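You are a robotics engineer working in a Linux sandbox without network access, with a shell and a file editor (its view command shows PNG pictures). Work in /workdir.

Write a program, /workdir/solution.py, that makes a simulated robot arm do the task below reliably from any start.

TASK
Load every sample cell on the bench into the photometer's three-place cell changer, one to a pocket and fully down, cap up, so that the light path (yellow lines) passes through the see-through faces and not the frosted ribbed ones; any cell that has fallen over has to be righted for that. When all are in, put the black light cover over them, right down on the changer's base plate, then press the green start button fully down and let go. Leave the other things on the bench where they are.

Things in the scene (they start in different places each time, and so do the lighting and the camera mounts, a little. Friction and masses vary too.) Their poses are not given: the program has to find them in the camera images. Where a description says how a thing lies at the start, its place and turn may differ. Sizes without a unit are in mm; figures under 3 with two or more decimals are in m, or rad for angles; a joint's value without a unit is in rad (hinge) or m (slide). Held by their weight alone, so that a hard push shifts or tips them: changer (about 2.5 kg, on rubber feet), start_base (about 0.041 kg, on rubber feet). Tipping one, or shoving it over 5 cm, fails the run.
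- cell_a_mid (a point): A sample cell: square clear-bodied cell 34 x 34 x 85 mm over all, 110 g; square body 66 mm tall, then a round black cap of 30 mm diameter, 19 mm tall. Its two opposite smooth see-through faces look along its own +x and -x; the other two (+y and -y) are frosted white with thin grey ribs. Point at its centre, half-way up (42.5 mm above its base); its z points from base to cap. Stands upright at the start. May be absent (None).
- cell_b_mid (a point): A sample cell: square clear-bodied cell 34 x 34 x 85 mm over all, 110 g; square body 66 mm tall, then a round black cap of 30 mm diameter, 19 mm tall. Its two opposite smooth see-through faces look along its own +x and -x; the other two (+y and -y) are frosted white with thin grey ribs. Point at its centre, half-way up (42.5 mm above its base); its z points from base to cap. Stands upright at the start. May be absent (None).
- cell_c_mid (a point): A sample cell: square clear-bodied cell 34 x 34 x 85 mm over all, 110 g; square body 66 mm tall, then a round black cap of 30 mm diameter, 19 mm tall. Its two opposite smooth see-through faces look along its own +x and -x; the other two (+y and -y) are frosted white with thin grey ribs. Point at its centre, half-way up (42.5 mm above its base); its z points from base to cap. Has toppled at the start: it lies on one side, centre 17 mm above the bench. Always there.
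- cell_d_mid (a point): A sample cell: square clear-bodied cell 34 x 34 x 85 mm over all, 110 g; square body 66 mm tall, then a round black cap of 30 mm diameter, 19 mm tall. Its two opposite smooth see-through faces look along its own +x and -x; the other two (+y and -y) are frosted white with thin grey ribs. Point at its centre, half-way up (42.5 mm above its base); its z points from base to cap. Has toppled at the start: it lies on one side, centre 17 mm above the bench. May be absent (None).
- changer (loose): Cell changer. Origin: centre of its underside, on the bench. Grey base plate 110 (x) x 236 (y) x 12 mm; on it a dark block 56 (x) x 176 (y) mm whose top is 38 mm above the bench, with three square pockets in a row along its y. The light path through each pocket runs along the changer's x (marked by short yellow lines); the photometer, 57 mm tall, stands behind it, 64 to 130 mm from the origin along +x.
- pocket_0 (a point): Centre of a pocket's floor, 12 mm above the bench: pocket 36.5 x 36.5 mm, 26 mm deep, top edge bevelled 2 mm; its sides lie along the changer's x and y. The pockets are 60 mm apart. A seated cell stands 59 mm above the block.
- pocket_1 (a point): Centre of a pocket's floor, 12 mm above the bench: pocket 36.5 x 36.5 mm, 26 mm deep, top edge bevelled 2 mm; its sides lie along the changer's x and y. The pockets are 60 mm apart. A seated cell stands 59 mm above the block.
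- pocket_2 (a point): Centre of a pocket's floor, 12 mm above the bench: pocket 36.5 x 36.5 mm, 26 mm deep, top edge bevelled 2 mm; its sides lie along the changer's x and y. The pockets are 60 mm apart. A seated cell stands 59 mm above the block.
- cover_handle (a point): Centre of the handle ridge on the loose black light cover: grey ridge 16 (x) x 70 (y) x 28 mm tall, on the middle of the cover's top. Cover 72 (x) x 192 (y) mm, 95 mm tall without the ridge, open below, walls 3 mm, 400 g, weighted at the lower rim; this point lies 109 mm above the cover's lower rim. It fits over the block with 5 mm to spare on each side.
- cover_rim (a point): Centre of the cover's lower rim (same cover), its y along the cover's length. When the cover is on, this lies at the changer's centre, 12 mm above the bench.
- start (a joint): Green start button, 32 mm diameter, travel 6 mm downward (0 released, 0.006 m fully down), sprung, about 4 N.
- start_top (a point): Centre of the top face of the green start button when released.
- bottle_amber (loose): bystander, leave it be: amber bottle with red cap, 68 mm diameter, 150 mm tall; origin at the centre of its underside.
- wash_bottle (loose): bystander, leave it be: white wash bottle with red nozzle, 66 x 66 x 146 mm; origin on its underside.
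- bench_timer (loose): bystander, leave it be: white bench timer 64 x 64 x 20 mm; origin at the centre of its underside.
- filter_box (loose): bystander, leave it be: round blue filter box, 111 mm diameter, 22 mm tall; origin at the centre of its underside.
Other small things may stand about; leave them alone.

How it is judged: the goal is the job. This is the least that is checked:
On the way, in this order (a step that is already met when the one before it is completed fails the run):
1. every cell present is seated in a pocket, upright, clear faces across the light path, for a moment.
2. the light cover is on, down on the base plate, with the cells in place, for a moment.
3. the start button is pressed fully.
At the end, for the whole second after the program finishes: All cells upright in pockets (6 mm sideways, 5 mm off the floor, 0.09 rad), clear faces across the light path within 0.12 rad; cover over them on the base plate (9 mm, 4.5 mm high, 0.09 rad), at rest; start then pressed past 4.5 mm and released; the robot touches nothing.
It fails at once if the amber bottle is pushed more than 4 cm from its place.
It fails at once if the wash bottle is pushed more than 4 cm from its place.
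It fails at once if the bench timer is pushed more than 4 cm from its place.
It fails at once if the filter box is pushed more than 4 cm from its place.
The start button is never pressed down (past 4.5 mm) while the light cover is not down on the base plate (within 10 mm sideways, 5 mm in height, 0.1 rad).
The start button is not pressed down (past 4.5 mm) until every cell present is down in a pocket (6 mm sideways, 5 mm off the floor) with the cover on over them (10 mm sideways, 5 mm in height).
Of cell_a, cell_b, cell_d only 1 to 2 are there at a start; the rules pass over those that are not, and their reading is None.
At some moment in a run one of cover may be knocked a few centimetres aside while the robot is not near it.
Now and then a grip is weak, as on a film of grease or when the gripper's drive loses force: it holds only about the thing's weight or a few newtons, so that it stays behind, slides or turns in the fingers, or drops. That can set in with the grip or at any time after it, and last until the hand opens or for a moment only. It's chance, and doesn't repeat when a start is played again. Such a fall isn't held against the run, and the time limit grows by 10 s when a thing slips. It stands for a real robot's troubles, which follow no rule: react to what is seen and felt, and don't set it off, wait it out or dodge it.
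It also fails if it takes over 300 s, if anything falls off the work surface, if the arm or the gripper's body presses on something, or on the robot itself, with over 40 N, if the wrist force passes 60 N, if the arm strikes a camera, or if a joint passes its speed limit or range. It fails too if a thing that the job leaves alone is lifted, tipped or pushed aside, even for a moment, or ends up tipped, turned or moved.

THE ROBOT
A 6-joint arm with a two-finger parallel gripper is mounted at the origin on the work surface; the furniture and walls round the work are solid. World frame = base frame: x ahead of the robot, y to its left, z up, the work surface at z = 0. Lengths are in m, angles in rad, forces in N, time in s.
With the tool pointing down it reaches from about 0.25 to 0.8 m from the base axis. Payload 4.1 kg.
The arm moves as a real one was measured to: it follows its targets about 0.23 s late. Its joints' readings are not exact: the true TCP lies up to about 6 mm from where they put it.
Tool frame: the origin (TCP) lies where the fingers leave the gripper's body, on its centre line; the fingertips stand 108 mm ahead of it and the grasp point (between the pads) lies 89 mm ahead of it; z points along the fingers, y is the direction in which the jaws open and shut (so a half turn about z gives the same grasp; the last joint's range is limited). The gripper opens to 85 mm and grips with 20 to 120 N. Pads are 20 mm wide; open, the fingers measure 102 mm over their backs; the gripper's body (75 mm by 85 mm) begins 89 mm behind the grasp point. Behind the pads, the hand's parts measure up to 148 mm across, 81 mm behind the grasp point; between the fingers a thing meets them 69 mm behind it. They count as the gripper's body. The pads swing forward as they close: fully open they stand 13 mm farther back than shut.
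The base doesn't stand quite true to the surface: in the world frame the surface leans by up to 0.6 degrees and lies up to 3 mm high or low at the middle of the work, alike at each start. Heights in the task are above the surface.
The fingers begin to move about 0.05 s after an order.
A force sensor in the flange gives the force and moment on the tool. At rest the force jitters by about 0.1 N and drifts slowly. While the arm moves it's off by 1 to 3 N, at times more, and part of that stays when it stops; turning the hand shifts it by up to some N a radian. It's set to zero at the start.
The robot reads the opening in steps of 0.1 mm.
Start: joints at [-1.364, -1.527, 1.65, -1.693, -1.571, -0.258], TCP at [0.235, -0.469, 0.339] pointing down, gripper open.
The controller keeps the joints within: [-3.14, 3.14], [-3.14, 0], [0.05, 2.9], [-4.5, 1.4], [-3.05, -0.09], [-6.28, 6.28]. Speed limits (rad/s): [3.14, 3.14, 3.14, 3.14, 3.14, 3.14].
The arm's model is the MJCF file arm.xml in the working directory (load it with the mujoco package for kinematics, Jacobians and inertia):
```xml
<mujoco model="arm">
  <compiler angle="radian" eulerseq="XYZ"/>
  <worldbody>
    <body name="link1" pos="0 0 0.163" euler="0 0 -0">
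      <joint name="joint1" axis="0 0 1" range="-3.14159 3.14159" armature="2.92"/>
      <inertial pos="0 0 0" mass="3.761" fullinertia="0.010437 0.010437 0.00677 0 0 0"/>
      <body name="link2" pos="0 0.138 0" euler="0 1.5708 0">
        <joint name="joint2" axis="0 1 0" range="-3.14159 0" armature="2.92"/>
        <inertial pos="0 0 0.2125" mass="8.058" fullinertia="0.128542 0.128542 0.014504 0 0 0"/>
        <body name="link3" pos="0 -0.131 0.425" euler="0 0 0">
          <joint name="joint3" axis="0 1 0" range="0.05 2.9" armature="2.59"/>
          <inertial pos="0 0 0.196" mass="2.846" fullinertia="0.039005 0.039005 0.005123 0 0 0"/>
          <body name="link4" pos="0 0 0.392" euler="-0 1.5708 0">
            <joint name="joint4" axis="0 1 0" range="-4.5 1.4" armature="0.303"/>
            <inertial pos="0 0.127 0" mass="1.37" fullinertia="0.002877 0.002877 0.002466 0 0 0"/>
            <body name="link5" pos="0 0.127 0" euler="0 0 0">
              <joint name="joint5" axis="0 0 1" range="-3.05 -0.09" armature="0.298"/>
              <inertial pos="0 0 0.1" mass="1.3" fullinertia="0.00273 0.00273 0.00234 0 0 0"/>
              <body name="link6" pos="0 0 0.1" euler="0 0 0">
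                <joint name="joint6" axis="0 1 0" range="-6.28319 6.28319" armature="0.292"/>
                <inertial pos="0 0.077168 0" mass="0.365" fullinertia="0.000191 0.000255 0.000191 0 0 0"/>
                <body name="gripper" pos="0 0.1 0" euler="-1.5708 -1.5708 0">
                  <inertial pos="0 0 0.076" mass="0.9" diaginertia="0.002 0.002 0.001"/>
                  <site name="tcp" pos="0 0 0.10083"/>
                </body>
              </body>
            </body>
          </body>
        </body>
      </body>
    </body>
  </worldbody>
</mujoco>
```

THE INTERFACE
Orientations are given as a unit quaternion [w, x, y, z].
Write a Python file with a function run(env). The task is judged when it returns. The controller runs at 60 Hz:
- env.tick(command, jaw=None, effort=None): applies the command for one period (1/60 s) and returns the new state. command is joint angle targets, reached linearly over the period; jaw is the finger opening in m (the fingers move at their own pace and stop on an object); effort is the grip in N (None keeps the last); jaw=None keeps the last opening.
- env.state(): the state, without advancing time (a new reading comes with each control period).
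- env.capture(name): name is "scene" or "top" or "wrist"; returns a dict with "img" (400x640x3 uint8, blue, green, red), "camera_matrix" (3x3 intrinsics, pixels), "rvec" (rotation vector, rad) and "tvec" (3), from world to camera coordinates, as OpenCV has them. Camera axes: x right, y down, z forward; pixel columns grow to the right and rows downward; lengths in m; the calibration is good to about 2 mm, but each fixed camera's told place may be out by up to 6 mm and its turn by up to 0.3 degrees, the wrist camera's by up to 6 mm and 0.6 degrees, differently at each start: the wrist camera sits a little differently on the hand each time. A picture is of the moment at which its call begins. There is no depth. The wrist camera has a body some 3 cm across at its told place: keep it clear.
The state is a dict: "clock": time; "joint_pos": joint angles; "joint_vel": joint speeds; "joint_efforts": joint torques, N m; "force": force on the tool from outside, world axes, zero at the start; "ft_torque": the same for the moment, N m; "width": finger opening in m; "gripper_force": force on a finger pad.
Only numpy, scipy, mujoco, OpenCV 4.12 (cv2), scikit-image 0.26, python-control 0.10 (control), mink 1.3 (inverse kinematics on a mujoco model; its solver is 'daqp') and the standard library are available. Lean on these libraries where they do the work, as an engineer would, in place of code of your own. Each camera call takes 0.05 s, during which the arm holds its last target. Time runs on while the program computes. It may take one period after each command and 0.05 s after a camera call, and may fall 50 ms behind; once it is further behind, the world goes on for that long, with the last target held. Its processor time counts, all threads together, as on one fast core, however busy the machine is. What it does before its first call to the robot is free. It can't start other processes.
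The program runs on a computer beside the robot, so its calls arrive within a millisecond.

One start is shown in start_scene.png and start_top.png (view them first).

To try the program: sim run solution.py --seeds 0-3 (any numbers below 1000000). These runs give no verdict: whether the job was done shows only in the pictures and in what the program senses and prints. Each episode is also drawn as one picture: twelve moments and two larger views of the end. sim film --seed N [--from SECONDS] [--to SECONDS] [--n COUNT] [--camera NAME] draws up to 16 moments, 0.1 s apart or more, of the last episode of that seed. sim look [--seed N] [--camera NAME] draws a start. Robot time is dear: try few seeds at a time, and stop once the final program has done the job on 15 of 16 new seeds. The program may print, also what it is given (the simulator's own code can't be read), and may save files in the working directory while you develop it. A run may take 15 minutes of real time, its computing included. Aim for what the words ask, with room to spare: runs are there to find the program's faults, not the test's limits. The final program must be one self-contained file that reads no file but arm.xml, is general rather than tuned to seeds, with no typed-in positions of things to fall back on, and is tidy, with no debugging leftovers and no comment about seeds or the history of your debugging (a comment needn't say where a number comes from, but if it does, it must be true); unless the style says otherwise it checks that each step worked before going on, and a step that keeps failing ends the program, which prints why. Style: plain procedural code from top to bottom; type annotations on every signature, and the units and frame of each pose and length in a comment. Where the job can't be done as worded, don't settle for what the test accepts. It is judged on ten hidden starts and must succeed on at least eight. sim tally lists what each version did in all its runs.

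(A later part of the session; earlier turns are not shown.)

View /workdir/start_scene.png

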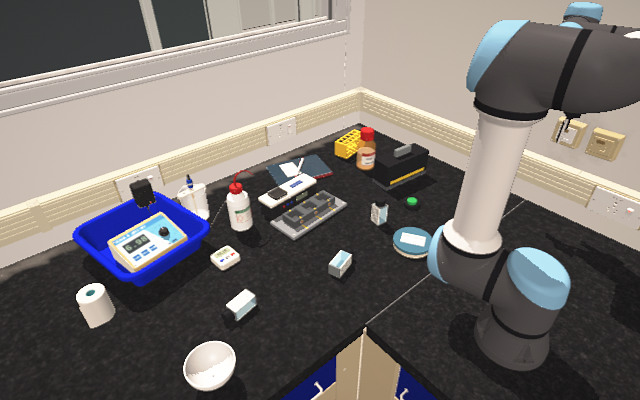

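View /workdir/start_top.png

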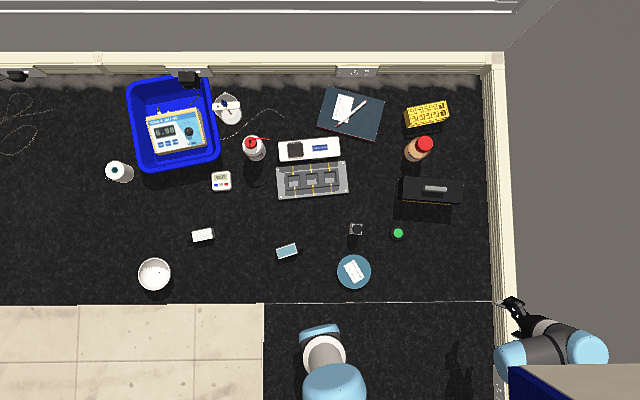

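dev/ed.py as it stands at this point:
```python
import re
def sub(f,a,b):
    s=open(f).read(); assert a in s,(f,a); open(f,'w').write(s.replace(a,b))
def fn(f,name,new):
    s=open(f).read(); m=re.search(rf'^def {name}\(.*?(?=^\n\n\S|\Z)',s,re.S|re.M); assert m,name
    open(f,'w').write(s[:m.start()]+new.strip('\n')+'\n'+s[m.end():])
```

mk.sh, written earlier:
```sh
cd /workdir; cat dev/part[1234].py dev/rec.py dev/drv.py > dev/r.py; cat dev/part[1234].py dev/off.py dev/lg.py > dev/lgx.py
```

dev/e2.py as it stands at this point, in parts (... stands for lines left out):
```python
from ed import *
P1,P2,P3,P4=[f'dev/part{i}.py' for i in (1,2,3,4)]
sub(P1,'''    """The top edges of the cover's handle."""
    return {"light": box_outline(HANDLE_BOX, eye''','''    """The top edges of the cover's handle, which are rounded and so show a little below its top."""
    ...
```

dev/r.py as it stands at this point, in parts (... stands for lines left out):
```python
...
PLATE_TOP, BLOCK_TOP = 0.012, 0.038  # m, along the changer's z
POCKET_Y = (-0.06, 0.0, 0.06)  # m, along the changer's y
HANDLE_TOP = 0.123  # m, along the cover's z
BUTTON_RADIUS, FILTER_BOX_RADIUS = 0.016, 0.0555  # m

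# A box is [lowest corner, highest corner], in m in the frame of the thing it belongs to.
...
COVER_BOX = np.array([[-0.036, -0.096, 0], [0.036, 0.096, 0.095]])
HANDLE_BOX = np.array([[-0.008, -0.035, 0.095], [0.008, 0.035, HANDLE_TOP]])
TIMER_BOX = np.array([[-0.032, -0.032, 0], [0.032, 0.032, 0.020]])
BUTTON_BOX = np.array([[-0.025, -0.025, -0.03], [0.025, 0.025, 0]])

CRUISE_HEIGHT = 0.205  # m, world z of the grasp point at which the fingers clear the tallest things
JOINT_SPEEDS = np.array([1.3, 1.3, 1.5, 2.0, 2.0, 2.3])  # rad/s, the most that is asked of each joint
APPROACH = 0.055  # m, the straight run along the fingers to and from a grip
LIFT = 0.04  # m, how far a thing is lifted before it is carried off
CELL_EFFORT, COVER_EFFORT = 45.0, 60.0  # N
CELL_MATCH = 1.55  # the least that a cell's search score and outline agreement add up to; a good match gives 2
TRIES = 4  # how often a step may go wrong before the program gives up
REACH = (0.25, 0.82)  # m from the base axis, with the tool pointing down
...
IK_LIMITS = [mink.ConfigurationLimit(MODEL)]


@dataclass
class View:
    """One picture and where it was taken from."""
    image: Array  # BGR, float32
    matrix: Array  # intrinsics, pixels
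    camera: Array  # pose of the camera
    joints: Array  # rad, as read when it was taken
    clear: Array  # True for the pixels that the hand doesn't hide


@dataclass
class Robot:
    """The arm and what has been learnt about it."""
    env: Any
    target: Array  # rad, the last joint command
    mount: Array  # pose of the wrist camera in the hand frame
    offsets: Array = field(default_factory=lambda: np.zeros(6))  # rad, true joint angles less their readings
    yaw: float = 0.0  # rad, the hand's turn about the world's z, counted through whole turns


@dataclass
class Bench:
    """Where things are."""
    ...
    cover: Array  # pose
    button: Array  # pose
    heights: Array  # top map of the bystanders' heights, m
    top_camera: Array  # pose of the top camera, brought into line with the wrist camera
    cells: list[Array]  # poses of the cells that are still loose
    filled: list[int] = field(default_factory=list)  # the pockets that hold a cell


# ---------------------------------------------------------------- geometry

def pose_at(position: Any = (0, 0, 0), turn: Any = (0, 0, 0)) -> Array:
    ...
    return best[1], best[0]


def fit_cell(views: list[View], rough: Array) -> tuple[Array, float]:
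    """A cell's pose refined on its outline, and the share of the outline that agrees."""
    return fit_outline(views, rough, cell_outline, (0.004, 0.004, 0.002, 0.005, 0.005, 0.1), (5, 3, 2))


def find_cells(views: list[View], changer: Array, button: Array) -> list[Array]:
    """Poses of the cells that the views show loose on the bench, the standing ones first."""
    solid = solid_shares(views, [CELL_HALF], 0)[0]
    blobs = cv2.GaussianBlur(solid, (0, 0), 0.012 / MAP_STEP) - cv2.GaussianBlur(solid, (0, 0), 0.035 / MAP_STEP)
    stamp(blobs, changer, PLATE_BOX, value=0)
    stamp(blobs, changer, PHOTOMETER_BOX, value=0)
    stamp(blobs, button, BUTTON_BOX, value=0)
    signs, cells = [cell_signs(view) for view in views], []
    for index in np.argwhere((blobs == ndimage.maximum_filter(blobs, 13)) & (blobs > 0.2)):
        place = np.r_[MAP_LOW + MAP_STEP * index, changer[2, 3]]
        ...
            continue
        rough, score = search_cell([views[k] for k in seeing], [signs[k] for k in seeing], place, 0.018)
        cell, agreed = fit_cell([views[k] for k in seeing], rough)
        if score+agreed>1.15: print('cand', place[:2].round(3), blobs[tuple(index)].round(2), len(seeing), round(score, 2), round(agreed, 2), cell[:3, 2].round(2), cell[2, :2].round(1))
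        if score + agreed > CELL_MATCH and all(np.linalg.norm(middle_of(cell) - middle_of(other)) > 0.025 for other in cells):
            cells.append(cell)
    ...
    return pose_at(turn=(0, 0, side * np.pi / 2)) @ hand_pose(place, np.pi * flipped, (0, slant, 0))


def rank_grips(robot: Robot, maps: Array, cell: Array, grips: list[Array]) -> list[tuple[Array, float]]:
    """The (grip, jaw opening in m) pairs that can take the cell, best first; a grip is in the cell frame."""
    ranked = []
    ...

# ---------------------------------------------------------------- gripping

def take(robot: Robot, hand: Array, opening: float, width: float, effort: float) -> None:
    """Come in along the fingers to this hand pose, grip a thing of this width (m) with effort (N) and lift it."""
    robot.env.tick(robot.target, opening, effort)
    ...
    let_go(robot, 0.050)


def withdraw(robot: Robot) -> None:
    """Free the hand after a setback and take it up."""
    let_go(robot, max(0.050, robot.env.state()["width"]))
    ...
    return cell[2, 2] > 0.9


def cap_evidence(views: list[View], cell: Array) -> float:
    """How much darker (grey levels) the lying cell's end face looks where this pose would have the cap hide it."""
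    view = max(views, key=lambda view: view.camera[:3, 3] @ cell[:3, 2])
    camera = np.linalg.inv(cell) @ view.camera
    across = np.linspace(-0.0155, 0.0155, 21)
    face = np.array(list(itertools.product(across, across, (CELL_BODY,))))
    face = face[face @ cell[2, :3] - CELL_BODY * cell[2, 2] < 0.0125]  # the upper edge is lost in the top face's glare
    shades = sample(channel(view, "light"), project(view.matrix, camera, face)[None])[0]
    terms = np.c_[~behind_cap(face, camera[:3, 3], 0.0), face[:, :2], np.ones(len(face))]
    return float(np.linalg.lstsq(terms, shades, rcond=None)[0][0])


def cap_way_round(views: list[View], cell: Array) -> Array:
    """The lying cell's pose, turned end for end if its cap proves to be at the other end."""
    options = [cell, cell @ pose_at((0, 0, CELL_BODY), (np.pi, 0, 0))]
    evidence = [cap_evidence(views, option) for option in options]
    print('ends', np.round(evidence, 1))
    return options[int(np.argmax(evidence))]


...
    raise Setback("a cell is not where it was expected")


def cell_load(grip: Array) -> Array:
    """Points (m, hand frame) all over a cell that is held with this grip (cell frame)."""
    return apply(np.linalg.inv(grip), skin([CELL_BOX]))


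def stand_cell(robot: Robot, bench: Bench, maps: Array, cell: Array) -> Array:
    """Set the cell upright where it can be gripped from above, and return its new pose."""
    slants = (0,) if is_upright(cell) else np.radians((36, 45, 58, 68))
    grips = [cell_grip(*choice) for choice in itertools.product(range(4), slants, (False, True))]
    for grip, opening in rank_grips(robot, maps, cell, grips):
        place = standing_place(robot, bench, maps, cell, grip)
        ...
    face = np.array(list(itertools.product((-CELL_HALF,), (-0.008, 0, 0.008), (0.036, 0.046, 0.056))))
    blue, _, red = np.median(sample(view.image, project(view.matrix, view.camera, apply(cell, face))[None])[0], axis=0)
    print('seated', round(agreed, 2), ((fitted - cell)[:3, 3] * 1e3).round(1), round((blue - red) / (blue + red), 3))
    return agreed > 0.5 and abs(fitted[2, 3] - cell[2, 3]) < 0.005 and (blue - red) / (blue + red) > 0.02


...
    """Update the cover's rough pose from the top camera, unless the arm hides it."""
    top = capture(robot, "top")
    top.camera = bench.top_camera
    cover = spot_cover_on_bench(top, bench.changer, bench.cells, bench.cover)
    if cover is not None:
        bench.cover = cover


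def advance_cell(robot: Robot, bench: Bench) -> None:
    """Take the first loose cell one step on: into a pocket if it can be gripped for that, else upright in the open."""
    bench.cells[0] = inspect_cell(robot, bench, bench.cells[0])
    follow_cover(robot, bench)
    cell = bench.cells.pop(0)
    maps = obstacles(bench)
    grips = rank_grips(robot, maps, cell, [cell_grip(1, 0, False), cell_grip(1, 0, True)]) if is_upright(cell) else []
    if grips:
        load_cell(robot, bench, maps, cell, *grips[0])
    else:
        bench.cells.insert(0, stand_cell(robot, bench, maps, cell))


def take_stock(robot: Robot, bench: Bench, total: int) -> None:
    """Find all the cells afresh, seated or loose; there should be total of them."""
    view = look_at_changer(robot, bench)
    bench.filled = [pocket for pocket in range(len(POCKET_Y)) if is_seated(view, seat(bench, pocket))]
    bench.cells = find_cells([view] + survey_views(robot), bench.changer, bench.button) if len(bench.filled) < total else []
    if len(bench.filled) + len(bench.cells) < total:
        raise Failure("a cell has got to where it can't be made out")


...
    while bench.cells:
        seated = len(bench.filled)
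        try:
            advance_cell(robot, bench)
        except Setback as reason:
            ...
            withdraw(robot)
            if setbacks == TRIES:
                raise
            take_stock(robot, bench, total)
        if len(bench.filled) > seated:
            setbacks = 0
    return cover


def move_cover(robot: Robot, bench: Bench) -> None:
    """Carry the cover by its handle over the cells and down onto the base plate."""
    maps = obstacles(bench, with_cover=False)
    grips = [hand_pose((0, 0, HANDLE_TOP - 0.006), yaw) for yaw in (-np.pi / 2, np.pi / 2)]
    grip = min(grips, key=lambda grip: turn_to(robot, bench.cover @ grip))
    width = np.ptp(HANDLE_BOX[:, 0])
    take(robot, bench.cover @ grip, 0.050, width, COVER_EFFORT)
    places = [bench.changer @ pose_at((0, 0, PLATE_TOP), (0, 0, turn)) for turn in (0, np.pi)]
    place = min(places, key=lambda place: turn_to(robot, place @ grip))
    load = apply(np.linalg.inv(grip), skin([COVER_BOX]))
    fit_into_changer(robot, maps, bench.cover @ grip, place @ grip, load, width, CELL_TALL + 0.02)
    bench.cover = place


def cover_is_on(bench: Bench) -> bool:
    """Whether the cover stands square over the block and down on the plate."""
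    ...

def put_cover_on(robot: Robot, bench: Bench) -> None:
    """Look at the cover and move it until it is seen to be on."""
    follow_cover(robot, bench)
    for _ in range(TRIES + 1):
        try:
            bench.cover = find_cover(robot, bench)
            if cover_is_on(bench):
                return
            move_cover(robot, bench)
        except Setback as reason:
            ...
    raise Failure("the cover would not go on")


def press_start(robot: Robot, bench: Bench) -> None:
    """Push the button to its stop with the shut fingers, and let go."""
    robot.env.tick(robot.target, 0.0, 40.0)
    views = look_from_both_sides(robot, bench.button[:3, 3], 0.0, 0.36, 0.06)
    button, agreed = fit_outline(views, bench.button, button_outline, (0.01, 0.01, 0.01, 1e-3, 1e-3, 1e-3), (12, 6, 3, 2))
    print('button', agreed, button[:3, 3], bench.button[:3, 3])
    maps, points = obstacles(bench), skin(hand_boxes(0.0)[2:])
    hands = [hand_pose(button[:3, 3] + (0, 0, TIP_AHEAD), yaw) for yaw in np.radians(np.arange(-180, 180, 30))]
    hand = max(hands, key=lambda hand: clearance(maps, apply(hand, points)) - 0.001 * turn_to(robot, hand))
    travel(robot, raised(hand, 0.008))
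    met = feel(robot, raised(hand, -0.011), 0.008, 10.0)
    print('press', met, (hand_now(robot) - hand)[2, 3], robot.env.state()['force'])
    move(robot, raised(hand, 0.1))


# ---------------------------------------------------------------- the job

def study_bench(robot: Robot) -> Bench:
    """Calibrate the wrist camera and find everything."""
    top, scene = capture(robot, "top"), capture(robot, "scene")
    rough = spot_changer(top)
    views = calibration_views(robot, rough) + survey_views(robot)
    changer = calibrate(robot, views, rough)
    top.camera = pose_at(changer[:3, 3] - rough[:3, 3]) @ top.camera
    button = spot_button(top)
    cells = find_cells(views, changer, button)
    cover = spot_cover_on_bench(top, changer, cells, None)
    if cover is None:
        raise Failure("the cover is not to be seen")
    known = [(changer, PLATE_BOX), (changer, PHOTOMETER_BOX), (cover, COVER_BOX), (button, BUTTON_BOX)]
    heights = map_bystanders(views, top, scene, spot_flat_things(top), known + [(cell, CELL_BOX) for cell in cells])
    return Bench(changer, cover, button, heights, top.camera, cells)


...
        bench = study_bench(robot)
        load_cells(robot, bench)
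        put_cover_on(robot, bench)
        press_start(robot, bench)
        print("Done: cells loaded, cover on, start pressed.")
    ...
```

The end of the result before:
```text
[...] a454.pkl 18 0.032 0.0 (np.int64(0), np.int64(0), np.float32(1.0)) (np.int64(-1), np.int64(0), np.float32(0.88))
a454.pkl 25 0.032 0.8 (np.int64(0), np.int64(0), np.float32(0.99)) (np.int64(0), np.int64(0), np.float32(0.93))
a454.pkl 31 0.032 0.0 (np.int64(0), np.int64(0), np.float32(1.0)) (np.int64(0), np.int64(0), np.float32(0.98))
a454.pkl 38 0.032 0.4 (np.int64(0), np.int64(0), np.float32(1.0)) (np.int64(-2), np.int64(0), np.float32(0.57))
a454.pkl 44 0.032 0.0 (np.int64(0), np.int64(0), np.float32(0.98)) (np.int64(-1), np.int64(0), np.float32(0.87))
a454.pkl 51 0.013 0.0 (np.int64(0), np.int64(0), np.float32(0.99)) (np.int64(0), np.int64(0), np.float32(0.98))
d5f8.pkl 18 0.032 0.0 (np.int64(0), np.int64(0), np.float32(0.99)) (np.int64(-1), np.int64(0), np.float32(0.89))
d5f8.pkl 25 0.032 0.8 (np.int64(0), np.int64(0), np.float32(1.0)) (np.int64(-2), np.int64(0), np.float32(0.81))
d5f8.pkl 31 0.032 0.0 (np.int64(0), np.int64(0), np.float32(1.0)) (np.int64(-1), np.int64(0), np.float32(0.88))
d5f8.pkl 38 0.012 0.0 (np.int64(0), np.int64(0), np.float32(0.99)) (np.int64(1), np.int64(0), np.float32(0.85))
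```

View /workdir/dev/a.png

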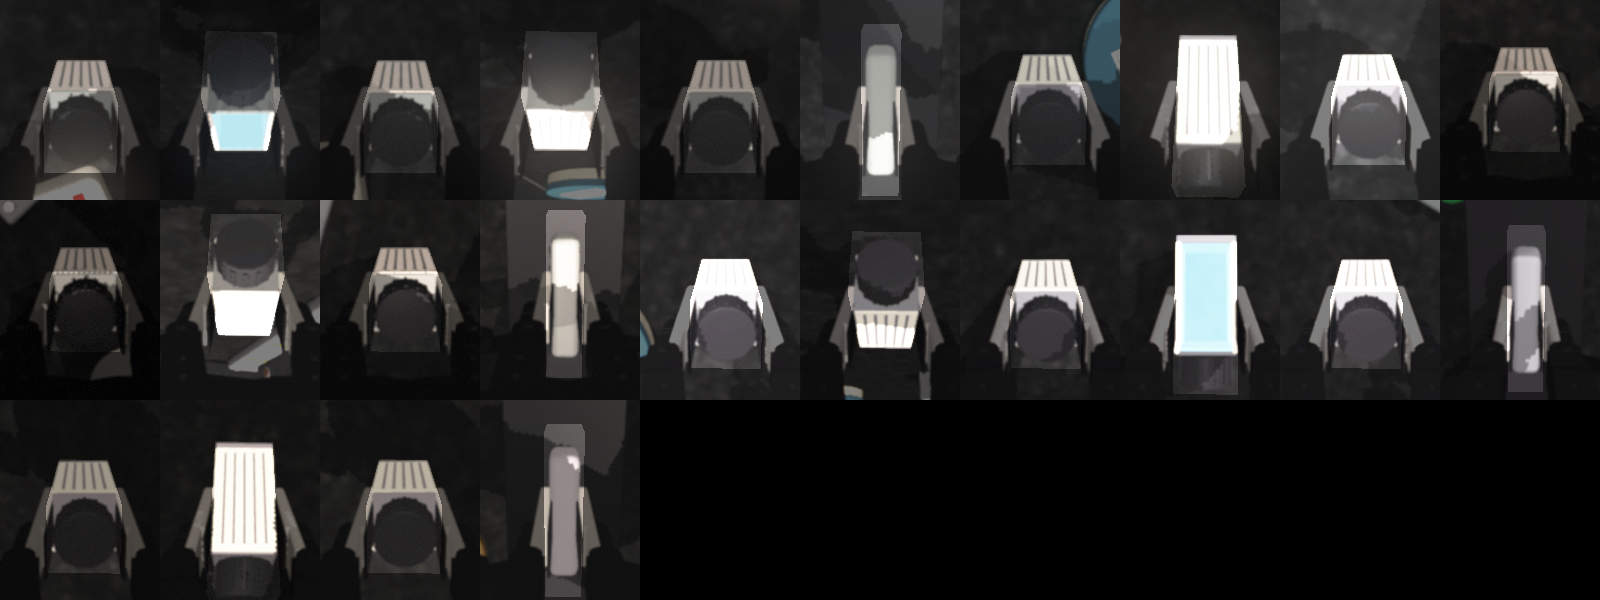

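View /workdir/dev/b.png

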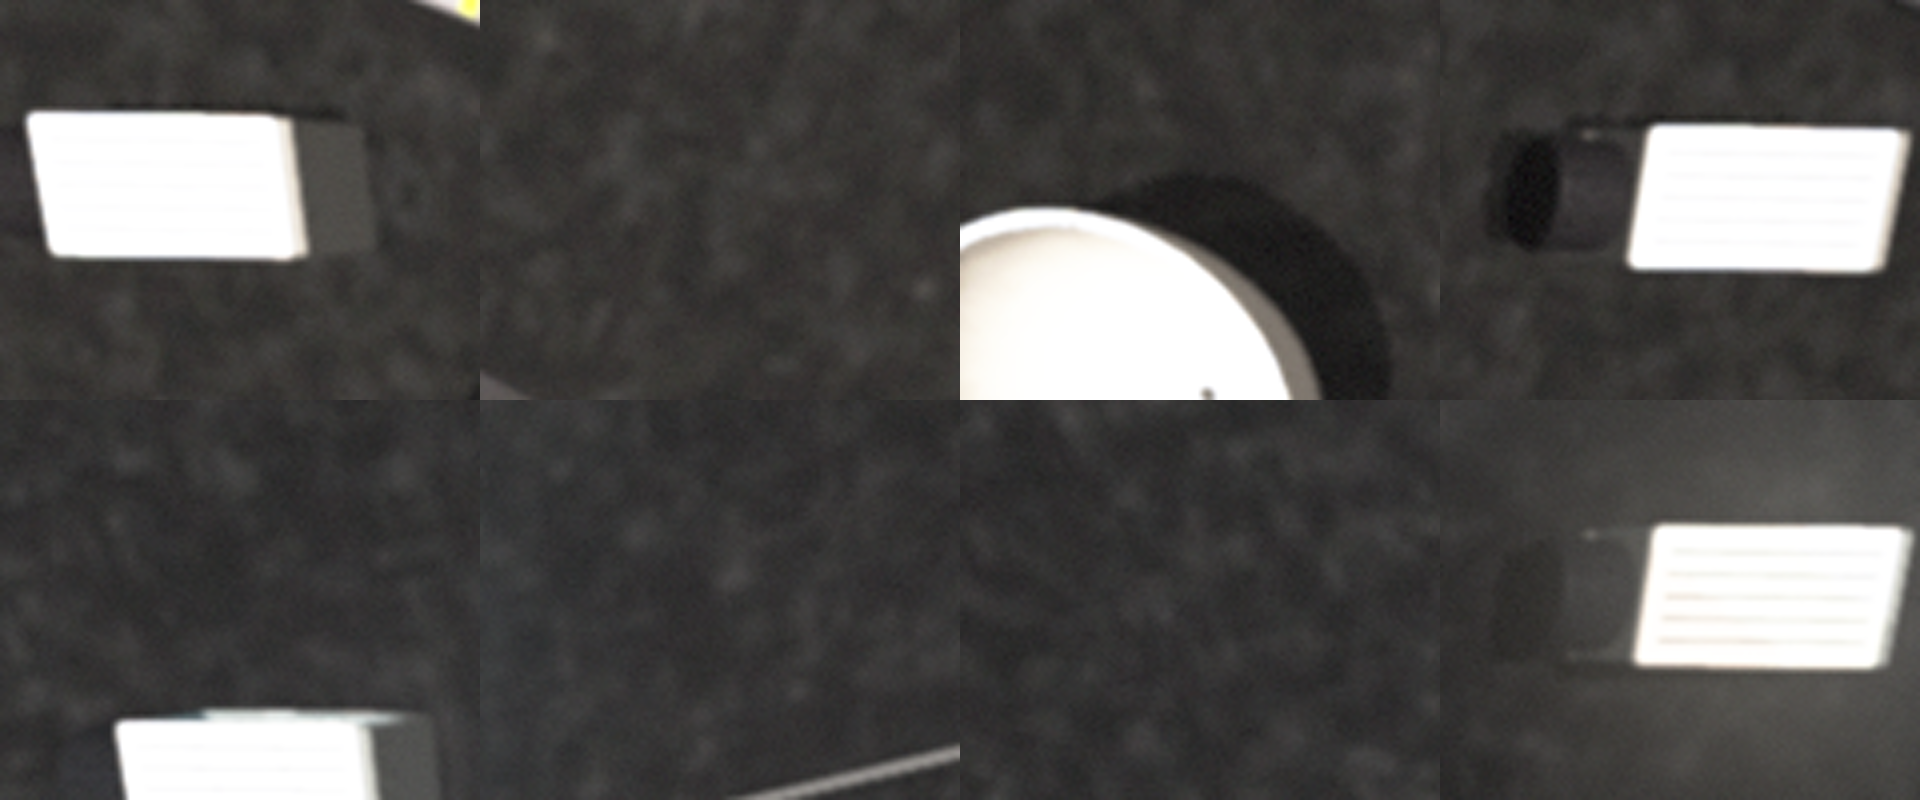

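```bash
cd /workdir; cat > dev/e3.py <<'E'
from ed import *
P1,P2,P3,P4=[f'dev/part{i}.py' for i in (1,2,3,4)]
sub(P1,'''TRIES =''','''SLIDE = 0.02  # m, how far a carried thing may have slid down in the fingers
TRIES =''')
sub(P1,"CELL_MATCH = 1.55","CELL_MATCH = 1.35")
sub(P1,"[[-0.025, -0.025, -0.03], [0.025, 0.025, 0]]","[[-0.025, -0.025, -0.023], [0.025, 0.025, 0]]")
sub(P1,"    top_camera: Array","    flat: list[tuple[Array, Array]]  # (pose, box) of the filter box and the timer\n    top_camera: Array")
sub(P1,'''# ---------------------------------------------------------------- geometry''','''@dataclass
class Load:
    """A thing to be held."""
    grip: Array  # pose of the hand in the thing's frame
    box: Array  # all of it, m, in its own frame
    marking: Array  # box round the part of it that the wrist camera watches, m, in its own frame
    opening: float  # m, the jaws' opening on the way in and out
    width: float  # m between the pads
    effort: float  # N


# ---------------------------------------------------------------- geometry''')
sub(P1,"CELL_EFFORT, COVER_EFFORT = 45.0, 60.0  # N\n","")
sub(P3,"changer: Array, button: Array) -> list[Array]:","changer: Array, others: list[tuple[Array, Array]]) -> list[Array]:")
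sub(P3,"loose on the bench, the standing ones first.","loose on the bench, standing ones first; others are (pose, box) to skip.")
sub(P3,'''    blobs = cv2.GaussianBlur(solid''','''    for pose, box in others + [(changer, PLATE_BOX), (changer, PHOTOMETER_BOX)]:
        stamp(solid, pose, box, 0.003, 0)
    blobs = cv2.GaussianBlur(solid''')
sub(P3,'''    stamp(blobs, changer, PLATE_BOX, value=0)
    stamp(blobs, changer, PHOTOMETER_BOX, value=0)
    stamp(blobs, button, BUTTON_BOX, value=0)
''','')
fn(P3,'fit_cell','''
def fit_cell(views: list[View], rough: Array) -> tuple[Array, float]:
    """A cell's pose refined on its outline, and the share of the outline that agrees; it may lean on something."""
    level = fit_outline(views, rough, cell_outline, (0.004, 0.004, 0.002, 0.005, 0.005, 0.1), (5, 3, 2))
    if not 0.3 < level[1] < 0.75:
        return level
    leaning = fit_outline(views, rough, cell_outline, (0.006, 0.006, 0.008, 0.2, 0.2, 0.1), (8, 5, 3, 2))
    return leaning if leaning[1] > max(0.7, level[1] + 0.1) else level
''')
sub(P3,"if score+agreed>1.15","if score+agreed>1.05")
sub(P4,"cells = find_cells(views, changer, button)","cells = find_cells(views, changer, flat + [(button, BUTTON_BOX)])")
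sub(P4,"    button = spot_button(top)\n","    button, flat = spot_button(top), spot_flat_things(top)\n"); sub(P4,"scene, spot_flat_things(top), known","scene, flat, known"); sub(P4,"heights, top.camera, cells","heights, flat, top.camera, cells")
fn(P4,'carry','''
def carry(robot: Robot, maps: Array, load: Load, goal: Array) -> None:
    """Take the hand and its load to above the goal hand pose, no higher than the obstacles ask."""
    start = forward(robot.target + robot.offsets)
    held, hand = apply(np.linalg.inv(load.grip), skin([load.box])), skin(hand_boxes(load.width))
    for height in np.arange(max(start[2, 3], goal[2, 3]), 0.34, 0.015):
        first, last = raised(start, height - start[2, 3]), raised(goal, height - goal[2, 3])
        if all(clearance(maps, np.vstack([apply(pose, hand), apply(raised(pose, -SLIDE), held)])) >= 0.012
               for pose in path_between(first, robot.yaw, last)[0]):
            break
    if height > start[2, 3] + 0.001:
        move(robot, first, wait=False)
    move(robot, last, 0.3, wait=False)
''')
s=open(P4).read(); a=s.index('def take(robot'); b=s.index('def withdraw(')
s=s[:a]+'''def is_held(robot: Robot, load: Load) -> bool:
    """Whether the fingers stand as far apart as the load is wide, less what the pads give under the grip."""
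    state = robot.env.state()
    print('held', round(state['width'], 4), round(state['gripper_force']), state['force'].round(1), state['clock'])
    return -7e-5 * load.effort - 5e-4 < state["width"] - load.width < 0.002


def has_shifted(robot: Robot, load: Load, before: View, after: View) -> bool:
    """Whether the load has moved in the fingers between two wrist pictures."""
    mask = np.zeros(before.clear.shape, np.uint8)
    paint(mask, project(before.matrix, load.grip @ robot.mount, corners(load.marking)), 1)
    x, y, width, height = cv2.boundingRect(mask)
    pattern, search = (np.sqrt(channel(view, "light"))[:, x:x + width] for view in (before, after))
    scores = cv2.matchTemplate(search, pattern[y:y + height], cv2.TM_CCOEFF_NORMED, mask=mask[y:y + height, x:x + width])
    rows = np.arange(max(0, y - 25), min(len(scores), y + 26))
    print('shift', rows[scores[rows, 0].argmax()] - y, scores[rows, 0].max())
    return abs(rows[scores[rows, 0].argmax()] - y) > 2


def lower(robot: Robot, goal: Array) -> float:
    """Lower the hand from above the goal pose until its load meets support; returns its height (m) over the goal."""
    if not feel(robot, raised(goal, 0.005), 0.028, 7.0):
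        feel(robot, raised(goal, -0.006), 0.008, 5.0)
    gap = hand_now(robot)[2, 3] - goal[2, 3]
    print('lower', round(gap * 1e3, 1), robot.env.state()['force'].round(1), robot.env.state()['clock'])
    return gap


def pick_up(robot: Robot, load: Load, pose: Array) -> None:
    """Grip the thing at this pose and lift it; if the hold proves poor, set it down again."""
    hand = pose @ load.grip
    robot.env.tick(robot.target, load.opening, load.effort)
    travel(robot, hand @ pose_at((0, 0, -APPROACH)))
    if feel(robot, hand, 0.035, 8.0):
        raise Setback("the fingers met something on the way in")
    set_jaws(robot, 0.0)
    if not is_held(robot, load):
        raise Setback("the fingers didn't close on it squarely")
    before = capture(robot)
    move(robot, raised(hand, LIFT), 0.15)
    state = robot.env.state()
    if state["width"] < load.width / 2:
        raise Setback("it slipped out of the fingers as it was lifted")
    if not is_held(robot, load) or state["gripper_force"] < 0.6 * load.effort or has_shifted(robot, load, before, capture(robot)):
        lower(robot, hand)
        raise Setback("the grip was weak or it slid in the fingers")


def bring_over(robot: Robot, maps: Array, load: Load, place: Array, hover: float) -> None:
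    """Carry the load to hover (m) over this pose of it, and make sure that it has come along."""
    goal = raised(place @ load.grip, hover)
    carry(robot, maps, load, goal)
    move(robot, goal, 0.15)
    if robot.env.state()["width"] < load.width / 2:
        raise Setback("it fell out of the fingers on the way")


def let_go(robot: Robot, opening: float) -> None:
    """Open the jaws to opening (m) and draw the hand back along its fingers."""
    set_jaws(robot, opening)
    move(robot, forward(robot.target + robot.offsets) @ pose_at((0, 0, -APPROACH)), wait=False)


def fit_into_changer(robot: Robot, maps: Array, load: Load, origin: Array, place: Array, depth: float) -> None:
    """Lower the load through depth (m) of close fit to the pose place; if it won't go, take it back to the pose origin."""
    bring_over(robot, maps, load, place, depth + SLIDE + 0.004)
    if is_held(robot, load) and lower(robot, place @ load.grip) < SLIDE:
        let_go(robot, 0.050)
        return
    move(robot, raised(place @ load.grip, depth + SLIDE + 0.02), 0.1)
    bring_over(robot, maps, load, origin, LIFT)
    lower(robot, origin @ load.grip)
    raise Setback("it would not go down into its place")


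'''+s[b:]
open(P4,'w').write(s)
fn(P4,'cap_evidence','''
def cap_evidence(views: list[View], cell: Array) -> float:
    """How much darker (grey levels) it is where this pose puts the lying cell's cap than round about it."""
    view = max(views, key=lambda view: view.camera[:3, 3] @ cell[:3, 2])
    camera, light = np.linalg.inv(cell) @ view.camera, channel(view, "light")
    across = np.linspace(-0.0155, 0.0155, 21)
    shoulder = np.array(list(itertools.product(across, across, (CELL_BODY,))))
    shoulder = shoulder[shoulder[:, :2] @ cell[2, :2] < 0.0125]  # its upper edge is lost in the top face's glare
    terms = np.c_[~behind_cap(shoulder, camera[:3, 3], 0.0), shoulder[:, :2], np.ones(len(shoulder))]
    on_shoulder = np.linalg.lstsq(terms, sample(light, project(view.matrix, camera, shoulder)[None])[0], rcond=None)[0][0]
    sideways = np.cross(cell[2, :3], (0, 0, 0.023))
    ends = np.array([circle(0.006, 12) + (0, 0, CELL_TALL) + side * sideways for side in (0, -1, 1)])
    end, *beside = sample(light, project(view.matrix, camera, ends)).mean(axis=1)
    print('  cap', round(on_shoulder, 1), round(min(beside) - end, 1))
    return float(on_shoulder + 0.5 * (min(beside) - end))
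''')
sub(P4,"    print('ends', np.round(evidence, 1))\n","")
fn(P4,'cell_load','''
def cell_load(grip: Array, opening: float) -> Load:
    """A cell to be held with this grip (cell frame), the jaws coming in at this opening (m)."""
    return Load(grip, CELL_BOX, CELL_BOX, opening, 2 * CELL_HALF, 45.0)
''')
s=open(P4).read(); a=s.index('def cell_load'); b=s.index('def stand_cell'); blk=s[a:b]; s=s[:a]+s[b:]; s=s.replace('def rank_grips',blk+'def rank_grips'); open(P4,'w').write(s)
fn(P4,'rank_grips','''
def rank_grips(robot: Robot, maps: Array, cell: Array, grips: list[Array]) -> list[Load]:
    """The ways in which these grips (cell frame) can take the cell: roomy and evenly leaning ones first."""
    ranked = []
    for opening in (0.060, 0.046):
        points = skin(hand_boxes(opening))
        for grip in grips:
            hand = cell @ grip
            if lean_of(hand) > 1.0:
                continue
            room = min(clearance(maps, apply(hand @ pose_at((0, 0, -back)), points)) for back in (0, APPROACH))
            if room >= 0 and arm_is_clear(robot, maps, hand):
                awkward = 0.01 * abs(lean_of(hand) - lean_of(grip)) + 0.001 * turn_to(robot, hand)
                ranked.append((awkward - min(room, 0.012) - 0.3 * opening, cell_load(grip, opening)))
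    return [load for _, load in sorted(ranked, key=lambda entry: entry[0])]
''')
fn(P4,'stand_cell','''
def stand_cell(robot: Robot, bench: Bench, maps: Array) -> None:
    """Set the first loose cell upright where it can be gripped from above."""
    cell = bench.cells[0]
    slants = (0,) if is_upright(cell) else np.radians((36, 45, 58, 68))
    grips = [cell_grip(*choice) for choice in itertools.product(range(4), slants, (False, True))]
    for load in rank_grips(robot, maps, cell, grips):
        place = standing_place(robot, bench, maps, cell, load.grip)
        if place is not None:
            break
    else:
        bench.cells.append(bench.cells.pop(0))
        raise Setback("there is no room to grip it and stand it up")
    print('stand', np.degrees(lean_of(cell @ load.grip)), load.opening, place[:3, 3], robot.env.state()['clock'])
    pick_up(robot, load, cell)
    del bench.cells[0]
    bring_over(robot, maps, load, place, SLIDE + 0.01)
    lower(robot, place @ load.grip)
    let_go(robot, 0.060)
    bench.cells.insert(0, place)
''')
fn(P4,'load_cell','''
def load_cell(robot: Robot, bench: Bench, maps: Array, load: Load) -> None:
    """Take the first loose cell from above and seat it in the farthest free pocket, coming in from the front."""
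    pick_up(robot, load, bench.cells[0])
    cell = bench.cells.pop(0)
    free = [pocket for pocket in range(len(POCKET_Y)) if pocket not in bench.filled]
    pocket = max(free, key=lambda pocket: np.linalg.norm(seat(bench, pocket)[:3, 3] - cell[:3, 3]))
    places = [seat(bench, pocket) @ pose_at(turn=(0, 0, turn)) for turn in (0, np.pi)]
    place = min(places, key=lambda place: turn_to(robot, place @ load.grip))
    in_front = pose_at(-0.11 * bench.changer[:3, 0]) @ place
    bring_over(robot, maps, load, in_front, LIFT)
    fit_into_changer(robot, maps, load, cell, place, BLOCK_TOP - PLATE_TOP)
    if not is_seated(look_at_changer(robot, bench), seat(bench, pocket)):
        raise Setback("it is not seen seated in its pocket")
    bench.filled.append(pocket)
''')
sub(P4,'''    bring_over(robot, maps, load, in_front, LIFT)
''','''    carry(robot, maps, load, in_front @ load.grip)
''')
fn(P4,'advance_cell','''
def advance_cell(robot: Robot, bench: Bench) -> None:
    """Take the first loose cell one step on: into a pocket if it can be gripped for that, else upright in the open.

    A cell is off the list of loose ones for as long as it isn't known where it is.
    """
    cell = inspect_cell(robot, bench, bench.cells.pop(0))
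    maps = obstacles(bench)
    bench.cells.insert(0, cell)
    loads = rank_grips(robot, maps, cell, [cell_grip(1, 0, False), cell_grip(1, 0, True)]) if is_upright(cell) else []
    if loads:
        load_cell(robot, bench, maps, loads[0])
    else:
        stand_cell(robot, bench, maps)
''')
sub(P4,'''    cell = inspect_cell(robot, bench, bench.cells.pop(0))
''','''    follow_cover(robot, bench)
    cell = inspect_cell(robot, bench, bench.cells.pop(0))
    follow_cover(robot, bench)
''')
sub(P4,'''    follow_cover(robot, bench)
    cell = inspect''','''    cell = inspect''')
sub(P4,"bench.changer, bench.cells, bench.cover)","bench.changer, bench.cells, bench.cover)")
sub(P4,'''    bench.cells = find_cells([view] + survey_views(robot), bench.changer, bench.button) if len(bench.filled) < total else []
''','''    if len(bench.filled) + len(bench.cells) < total:
        bench.cells = find_cells([view] + survey_views(robot), bench.changer, bench.flat + [(bench.button, BUTTON_BOX)])
''')
sub(P4,"            take_stock(robot, bench, total)","            if len(bench.filled) + len(bench.cells) < total:\n                take_stock(robot, bench, total)")
sub(P4,"abs(fitted[2, 3] - cell[2, 3]) < 0.005","-0.007 < fitted[2, 3] - cell[2, 3] < 0.003")
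fn(P4,'move_cover','''
def move_cover(robot: Robot, bench: Bench) -> None:
    """Carry the cover by its handle over the cells and down onto the base plate."""
    maps = obstacles(bench, with_cover=False)
    grips = [hand_pose((0, 0, HANDLE_TOP - 0.007), yaw) for yaw in (-np.pi / 2, np.pi / 2)]
    grip = min(grips, key=lambda grip: turn_to(robot, bench.cover @ grip))
    marking = HANDLE_BOX + [[0, -0.012, 0], [0, 0.012, 0]]
    load = Load(grip, COVER_BOX, marking, 0.050, np.ptp(HANDLE_BOX[:, 0]), 60.0)
    pick_up(robot, load, bench.cover)
    places = [bench.changer @ pose_at((0, 0, PLATE_TOP), (0, 0, turn)) for turn in (0, np.pi)]
    place = min(places, key=lambda place: turn_to(robot, place @ grip))
    fit_into_changer(robot, maps, load, bench.cover, place, CELL_TALL)
    bench.cover = place
''')
fn(P4,'press_start','''
def press_start(robot: Robot, bench: Bench) -> None:
    """Push the button to its stop with the shut fingers, and let go."""
    robot.env.tick(robot.target, 0.0, 40.0)
    maps, points = obstacles(bench), skin(hand_boxes(0.0)[2:])
    for distance in (0.36, 0.39, 0.42):
        views = look_from_both_sides(robot, bench.button[:3, 3], 0.0, distance, 0.06)
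        button, agreed = fit_outline(views, bench.button, button_outline, (0.01, 0.01, 0.005, 1e-3, 1e-3, 1e-3), (20, 10, 5, 2))
        print('button', agreed, button[:3, 3], bench.button[:3, 3])
        if agreed < 0.5:
            continue
        hands = [hand_pose(button[:3, 3] + (0, 0, TIP_AHEAD), yaw) for yaw in np.radians(np.arange(-180, 180, 30))]
        hand = max(hands, key=lambda hand: clearance(maps, apply(hand, points)) - 0.001 * turn_to(robot, hand))
        travel(robot, raised(hand, 0.006))
        stopped = feel(robot, raised(hand, -BUTTON_TRAVEL - 0.01), 0.006, 9.0)
        depth = hand[2, 3] - hand_now(robot)[2, 3]
        print('press', stopped, depth, robot.env.state()['force'])
        move(robot, raised(hand, 0.12))
        if stopped and depth > BUTTON_TRAVEL - 0.001:
            return
    raise Failure("the start button could not be pressed to its stop")
''')
sub(P1,"BUTTON_RADIUS, FILTER_BOX_RADIUS = 0.016, 0.0555  # m","BUTTON_RADIUS, BUTTON_TRAVEL, FILTER_BOX_RADIUS = 0.016, 0.006, 0.0555  # m")
E
PYTHONPATH=dev python dev/e3.py; sh dev/mk.sh; sim run dev/r.py --seeds 7,8,12,17 > dev/out.txt; cat > dev/f.sh <<'E'
grep -v -E "^    (held 0.03[12].? 4[4-9]|held 0.012.? 6|cover 0.0 0.[89]|changer 0\.|blue 0.7|light 0.9|shift 0 )" dev/out.txt
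E
sh dev/f.sh
```

```text
seed 7: ran (170.38 s, 4.8 s of it while the program computed)
  peaks (forces smoothed over 0.04 s; joint_speed as a share of its limit): {'wrist_N': 32.84, 'joint_speed': 0.71}
  printed:
    cal 9 [ -0.5  -2.3  -1.2   8.5  -5.2  -6.1   0.8   2.6   0.7   1.1   4.8   1.2  -0.4  -0.4   1.5   2.6 -48.4] 0.173
    cand [0.444 0.108] 0.6 4 1.08 0.91 [ 0.07 -1.   -0.  ] [-1. -0.]
    cand [0.498 0.237] 0.58 4 1.17 0.89 [-0.49 -0.87  0.  ] [-0.  1.]
    cand [0.654 0.243] 0.6 4 0.96 0.97 [-0. -0.  1.] [ 0. -0.]
    inspect 1.0 1.0 [ 0.6527  0.2443 -0.0002] [-0.001 -0.001  1.   ] [-0.1 -0.8 -1.8] 29.4
    lower 0.8 [ 0.2 -0.8  1.5] 41.7333
    seated 1.0 [ 0.   0.1 -1.2] 0.116
    inspect 1.15 0.85 [0.5149 0.2634 0.0168] [-0.498 -0.867 -0.001] [ 0.4  0.5 -0.3] 48.325
      cap -2.1 1.3
      cap 12.5 2.9
    stand 44.961591703308976 0.06 [ 0.50097493  0.18595845 -0.0012772 ] 48.425
    lower 2.4 [-4.2 -1.   1.6] 59.525
    inspect 0.95 0.99 [ 0.5017  0.1869 -0.0004] [-0.    -0.001  1.   ] [0.7 0.9 0.8] 64.0583
    held 0.0294 51 [-3.8 -0.3 -1.1] 69.4583
    lower 24.1 [-2.3  0.3  5. ] 70.6417
    Setback with a cell: the grip was weak or it slid in the fingers.
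    inspect 0.95 0.99 [ 0.5019  0.1867 -0.0005] [-0.    -0.001  1.   ] [ 0.2 -0.2 -0.1] 74.7833
    shift -1 0.9182094
    lower 1.2 [-3.7 -1.8  1.2] 86.0333
    seated 1.0 [-0.   0.1 -1.4] 0.119
    inspect 0.95 0.92 [0.4406 0.1406 0.0157] [ 0.074 -0.997 -0.001] [-0.3 -0.2  0.5] 92.425
      cap 22.7 38.0
      cap -1.0 -2.9
    stand 45.02926789351656 0.06 [ 0.48933327  0.0906934  -0.0012772 ] 92.525
    held 0.0329 23 [ 0.5 -2.4 -2.3] 98.9583
    lower -5.9 [-0.  -3.4  2.4] 102.725
    Setback with a cell: the grip was weak or it slid in the fingers.
    inspect 0.96 0.92 [0.4405 0.1389 0.0157] [ 0.079 -0.997 -0.001] [ 0.1 -1.7 -0. ] 108.1917
      cap 23.4 38.6
      cap -1.3 -3.7
    stand 45.032584698260074 0.06 [ 0.48943751  0.08944115 -0.0012772 ] 108.2417
    lower -0.6 [ 0.9 -0.   1. ] 119.7917
    inspect 0.92 0.99 [ 0.4896  0.0903 -0.0006] [-0.001 -0.001  1.   ] [0.2 0.9 0.7] 125.0833
    lower 1.4 [ 0.5 -0.9  1.2] 136.5333
    seated 1.0 [-0.1  0.  -0.7] 0.118
    cover fit 1.0 [ 0.5975 -0.2735 -0.0035] -0.00640965273808761 142.0833
    cover at [ -75.8 -305.4    0.6] -0.15183901411649836
    lower 0.7 [-3.7 -1.6  0.8] 156.6667
    cover fit 1.0 [0.6285 0.0398 0.0105] 0.1496635513385167 160.7
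    cover at [ 0.3  0.3 11.8] 0.004280279606351106
    button 1.0 [ 0.46547417 -0.122636    0.02056154] [ 0.468 -0.123  0.023]
    press True 0.007364394054188622 [-4.32685366  2.57543153  5.61423115]
    Done: cells loaded, cover on, start pressed.
    saved r d1ac
seed 8: ran (151.5 s, 5.0 s of it while the program computed)
  peaks (forces smoothed over 0.04 s; joint_speed as a share of its limit): {'wrist_N': 22.03, 'joint_speed': 0.71}
  printed:
    cal 12 [ 2.4  0.2 -1.5  8.4 -3.3 -1.   2.6  3.2  0.2  5.3  0.5 -9.2 -1.7  0.1  1.6  2.4 13.6] 0.178
    cand [ 0.438 -0.093] 0.55 4 0.85 0.94 [ 0. -0.  1.] [ 0. -0.]
    cand [0.534 0.222] 0.57 4 1.11 0.93 [-0.35 -0.94  0.  ] [0. 1.]
    cand [0.642 0.18 ] 0.59 4 0.9 0.99 [-0. -0.  1.] [0. 0.]
    inspect 0.77 1.0 [ 0.4371 -0.0973 -0.0013] [-0.    -0.002  1.   ] [-0.1 -0.6 -0.6] 29.9833
    held 0.0291 6 [-1.6  3.9 -0.8] 35.3333
    lower 26.8 [-1.7  3.8  8.5] 36.4167
    Setback with a cell: the grip was weak or it slid in the fingers.
    inspect 0.77 0.99 [ 0.4375 -0.0974 -0.0013] [-0.    -0.001  1.   ] [ 0.4 -0.1 -0. ] 40.4333
    cover 0.0 0.62 [ 0.438 -0.174]
    lower 1.6 [-0.3  1.4  1.3] 51.6833
    seated 0.96 [-0.1  0.1 -1.1] 0.046
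    inspect 0.87 0.98 [ 0.6399  0.1778 -0.0001] [-0. -0.  1.] [-0.2 -0.4 -1.4] 57.2083
    lower 0.6 [-0.2  1.2  1.3] 70.1083
    seated 1.0 [-0.  -0.  -1.1] 0.055
    inspect 1.13 0.94 [0.5454 0.2526 0.0174] [-0.342 -0.94  -0.   ] [-0.1  0.3 -1.2] 76.4667
      cap -1.4 -6.0
      cap 27.3 12.0
    stand 44.97392786178912 0.06 [ 0.53630453  0.18341393 -0.00151758] 76.5667
    lower 2.8 [-1.6  3.  -1.2] 87.8
    inspect 0.92 1.0 [0.5367 0.1844 0.    ] [-0.    -0.001  1.   ] [0.4 1.  1.5] 92.6083
    held 0.0328 24 [-1.6  3.5 -1.6] 98.025
    lower -5.8 [-3.1  3.7  2.9] 101.7917
    Setback with a cell: the grip was weak or it slid in the fingers.
    inspect 0.92 1.0 [0.5367 0.1844 0.0001] [-0.    -0.001  1.   ] [ 0.1 -0.1  0.1] 106.1167
    lower 1.1 [-1.   0.5  1.5] 117.8
    seated 1.0 [-0.   0.  -1.8] 0.054
    cover fit 1.0 [ 0.4861 -0.2764 -0.0029] -0.17798810464624298 123.25
    cover at [ -81.5 -217.6    0.7] -0.28974610687637614
    lower 1.1 [-0.1  0.7  1. ] 137.1833
    cover fit 1.0 [ 0.5428 -0.051   0.011 ] 0.1165362374660691 141.4167
    cover at [ 0.1  0.3 12.5] 0.004802493719347041
    button 0.9852941176470589 [ 0.36220656 -0.27869889  0.02005934] [ 0.363 -0.276  0.023]
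    press True 0.008077137543590837 [3.02605808 2.25765514 7.62109551]
    Done: cells loaded, cover on, start pressed.
    saved r 36c4
seed 12: ran (162.28 s, 5.23 s of it while the program computed)
  peaks (forces smoothed over 0.04 s; joint_speed as a share of its limit): {'wrist_N': 13.58, 'joint_speed': 0.72}
  printed:
    cal 11 [  1.8  -7.1  -1.7   7.4  -5.4   2.9  -0.7   0.5   2.9  -4.3   0.2  -6.9  -0.6  -0.3   1.4   1.6 -11.9] 0.164
    cand [0.423 0.021] 0.59 4 1.12 0.91 [0.6 0.8 0. ] [-0.  1.]
    cand [0.555 0.162] 0.59 4 1.23 0.88 [-0.51 -0.86  0.  ] [-1. -0.]
    cand [0.681 0.189] 0.6 4 1.06 0.93 [-0. -0.  1.] [-0. -0.]
    inspect 0.83 0.97 [ 0.6802  0.1883 -0.0005] [-0.001 -0.     1.   ] [-0.2 -0.3 -1.1] 32.0583
    lower 0.4 [0.  0.4 1.2] 44.225
    seated 1.0 [-0.   0.1 -1.1] 0.122
    inspect 1.05 1.0 [0.4462 0.0501 0.0158] [-0.6   -0.8   -0.001] [-0.2  0.1  0.4] 50.925
      cap 0.2 -0.8
      cap 16.8 28.2
    stand 44.96095945410361 0.06 [ 0.42998037 -0.02355629 -0.00176322] 50.975
    Setback with a cell: it slipped out of the fingers as it was lifted.
    inspect 1.05 1.0 [0.4464 0.05   0.0158] [-0.602 -0.799 -0.001] [0.1 0.  0. ] 64.2833
      cap 0.1 -1.3
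      cap 16.4 28.5
    stand 44.96098657805835 0.06 [ 0.43008781 -0.02355198 -0.00176322] 64.3833
    lower 1.2 [2.5 0.2 2.3] 76.7667
    inspect 0.95 1.0 [ 0.4312 -0.023  -0.0014] [-0.    -0.002  1.   ] [1.1 0.5 0.4] 81.1583
    lower 1.3 [ 2.3 -0.1  1.7] 91.9583
    seated 1.0 [-0.1  0.  -1.4] 0.126
    inspect 1.17 0.94 [0.5702 0.1889 0.0163] [-0.509 -0.861 -0.001] [ 0.6 -0.1  0.3] 99.0083
      cap 20.5 28.4
      cap -1.9 -1.2
    stand 32.03536864769542 0.06 [ 0.55525164  0.13906998 -0.00176322] 99.0583
    lower 0.1 [-0.9  1.3  2.2] 110.775
    inspect 1.03 0.99 [ 0.5563  0.1394 -0.0006] [-0. -0.  1.] [1.1 0.4 1.1] 116.2333
    lower 0.9 [-0.7  1.   2.1] 128.0
    seated 1.0 [-0.   0.  -0.7] 0.129
    cover fit 1.0 [ 0.5827 -0.3258 -0.0034] -0.30281907273086467 133.5833
    cover at [  58.7 -275.3    0.3] -0.17074132961192917
    lower 1.0 [0.4 0.8 1. ] 148.4
    cover fit 1.0 [ 0.5608 -0.045   0.0106] -0.12866517837887595 152.6333
    cover at [ 0.   0.2 12.4] 0.0034428699809804088
    button 1.0 [ 0.5092524  -0.22353246  0.02005512] [ 0.51  -0.222  0.023]
    press True 0.007366599997824436 [-1.70641917  1.34641445  6.05066298]
    Done: cells loaded, cover on, start pressed.
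    saved r 0f58
seed 17: ran (109.65 s, 3.87 s of it while the program computed)
  peaks (forces smoothed over 0.04 s; joint_speed as a share of its limit): {'wrist_N': 14.09, 'joint_speed': 0.72}
  printed:
    cal 9 [  7.2  -5.6  -1.6   6.5 -17.8  -1.   -1.4   2.    3.7   4.7  -3.  -10.5  -0.2  -0.3   1.6   1.5 -90.7] 0.213
    cand [0.438 0.003] 0.59 4 1.19 0.88 [ 0.09 -1.   -0.  ] [-0.  1.]
    cand [0.699 0.153] 0.57 4 0.95 0.99 [-0. -0.  1.] [ 0. -0.]
    inspect 1.04 1.0 [ 0.7003  0.1551 -0.0007] [-0. -0.  1.] [ 0.1 -0.3 -0.8] 30.7917
    lower 0.7 [1.3 0.3 2.5] 42.8583
    seated 1.0 [0.1 0.2 0.2] 0.046
    inspect 1.17 0.84 [0.4358 0.0384 0.015 ] [ 0.081 -0.997 -0.001] [ 0.4 -0.1  0.6] 49.3167
      cap -0.6 -7.6
      cap 16.9 24.7
    stand 44.96075667920721 0.06 [ 0.48770468 -0.00118279 -0.00160206] 49.4167
    lower 0.1 [-0.4 -1.9  2.4] 60.8333
    inspect 0.96 1.0 [ 0.4878 -0.0009 -0.0016] [-0.    -0.001  1.   ] [0.1 0.3 0. ] 65.0667
    lower 1.3 [-0.2 -3.6  2.3] 75.8833
    seated 0.96 [ 0.1 -0.1  0.6] 0.053
    cover fit 1.0 [ 0.5124 -0.328  -0.0049] 0.16940447170838255 80.95
    cover at [-105.5 -313.1    0.9] 0.2253871885812951
    lower 0.5 [-0.1 -3.1  1.5] 95.8333
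    cover fit 1.0 [ 0.6367 -0.0211  0.0097] -0.05260358553673621 99.85
    cover at [ 1.6  0.3 11.3] 0.0034747458533711142
    button 1.0 [ 0.48827165 -0.1681891   0.02104709] [ 0.489 -0.168  0.023]
    press True 0.008284734109366546 [-4.1131049   0.70282115  6.40314391]
    Done: cells loaded, cover on, start pressed.
    saved r 32b4
seed 7 drawn, picture: /workdir/pics/film_16_7.png
seed 8 drawn, picture: /workdir/pics/film_16_8.png
seed 12 drawn, picture: /workdir/pics/film_16_12.png
seed 17 drawn, picture: /workdir/pics/film_16_17.png
4 run
```

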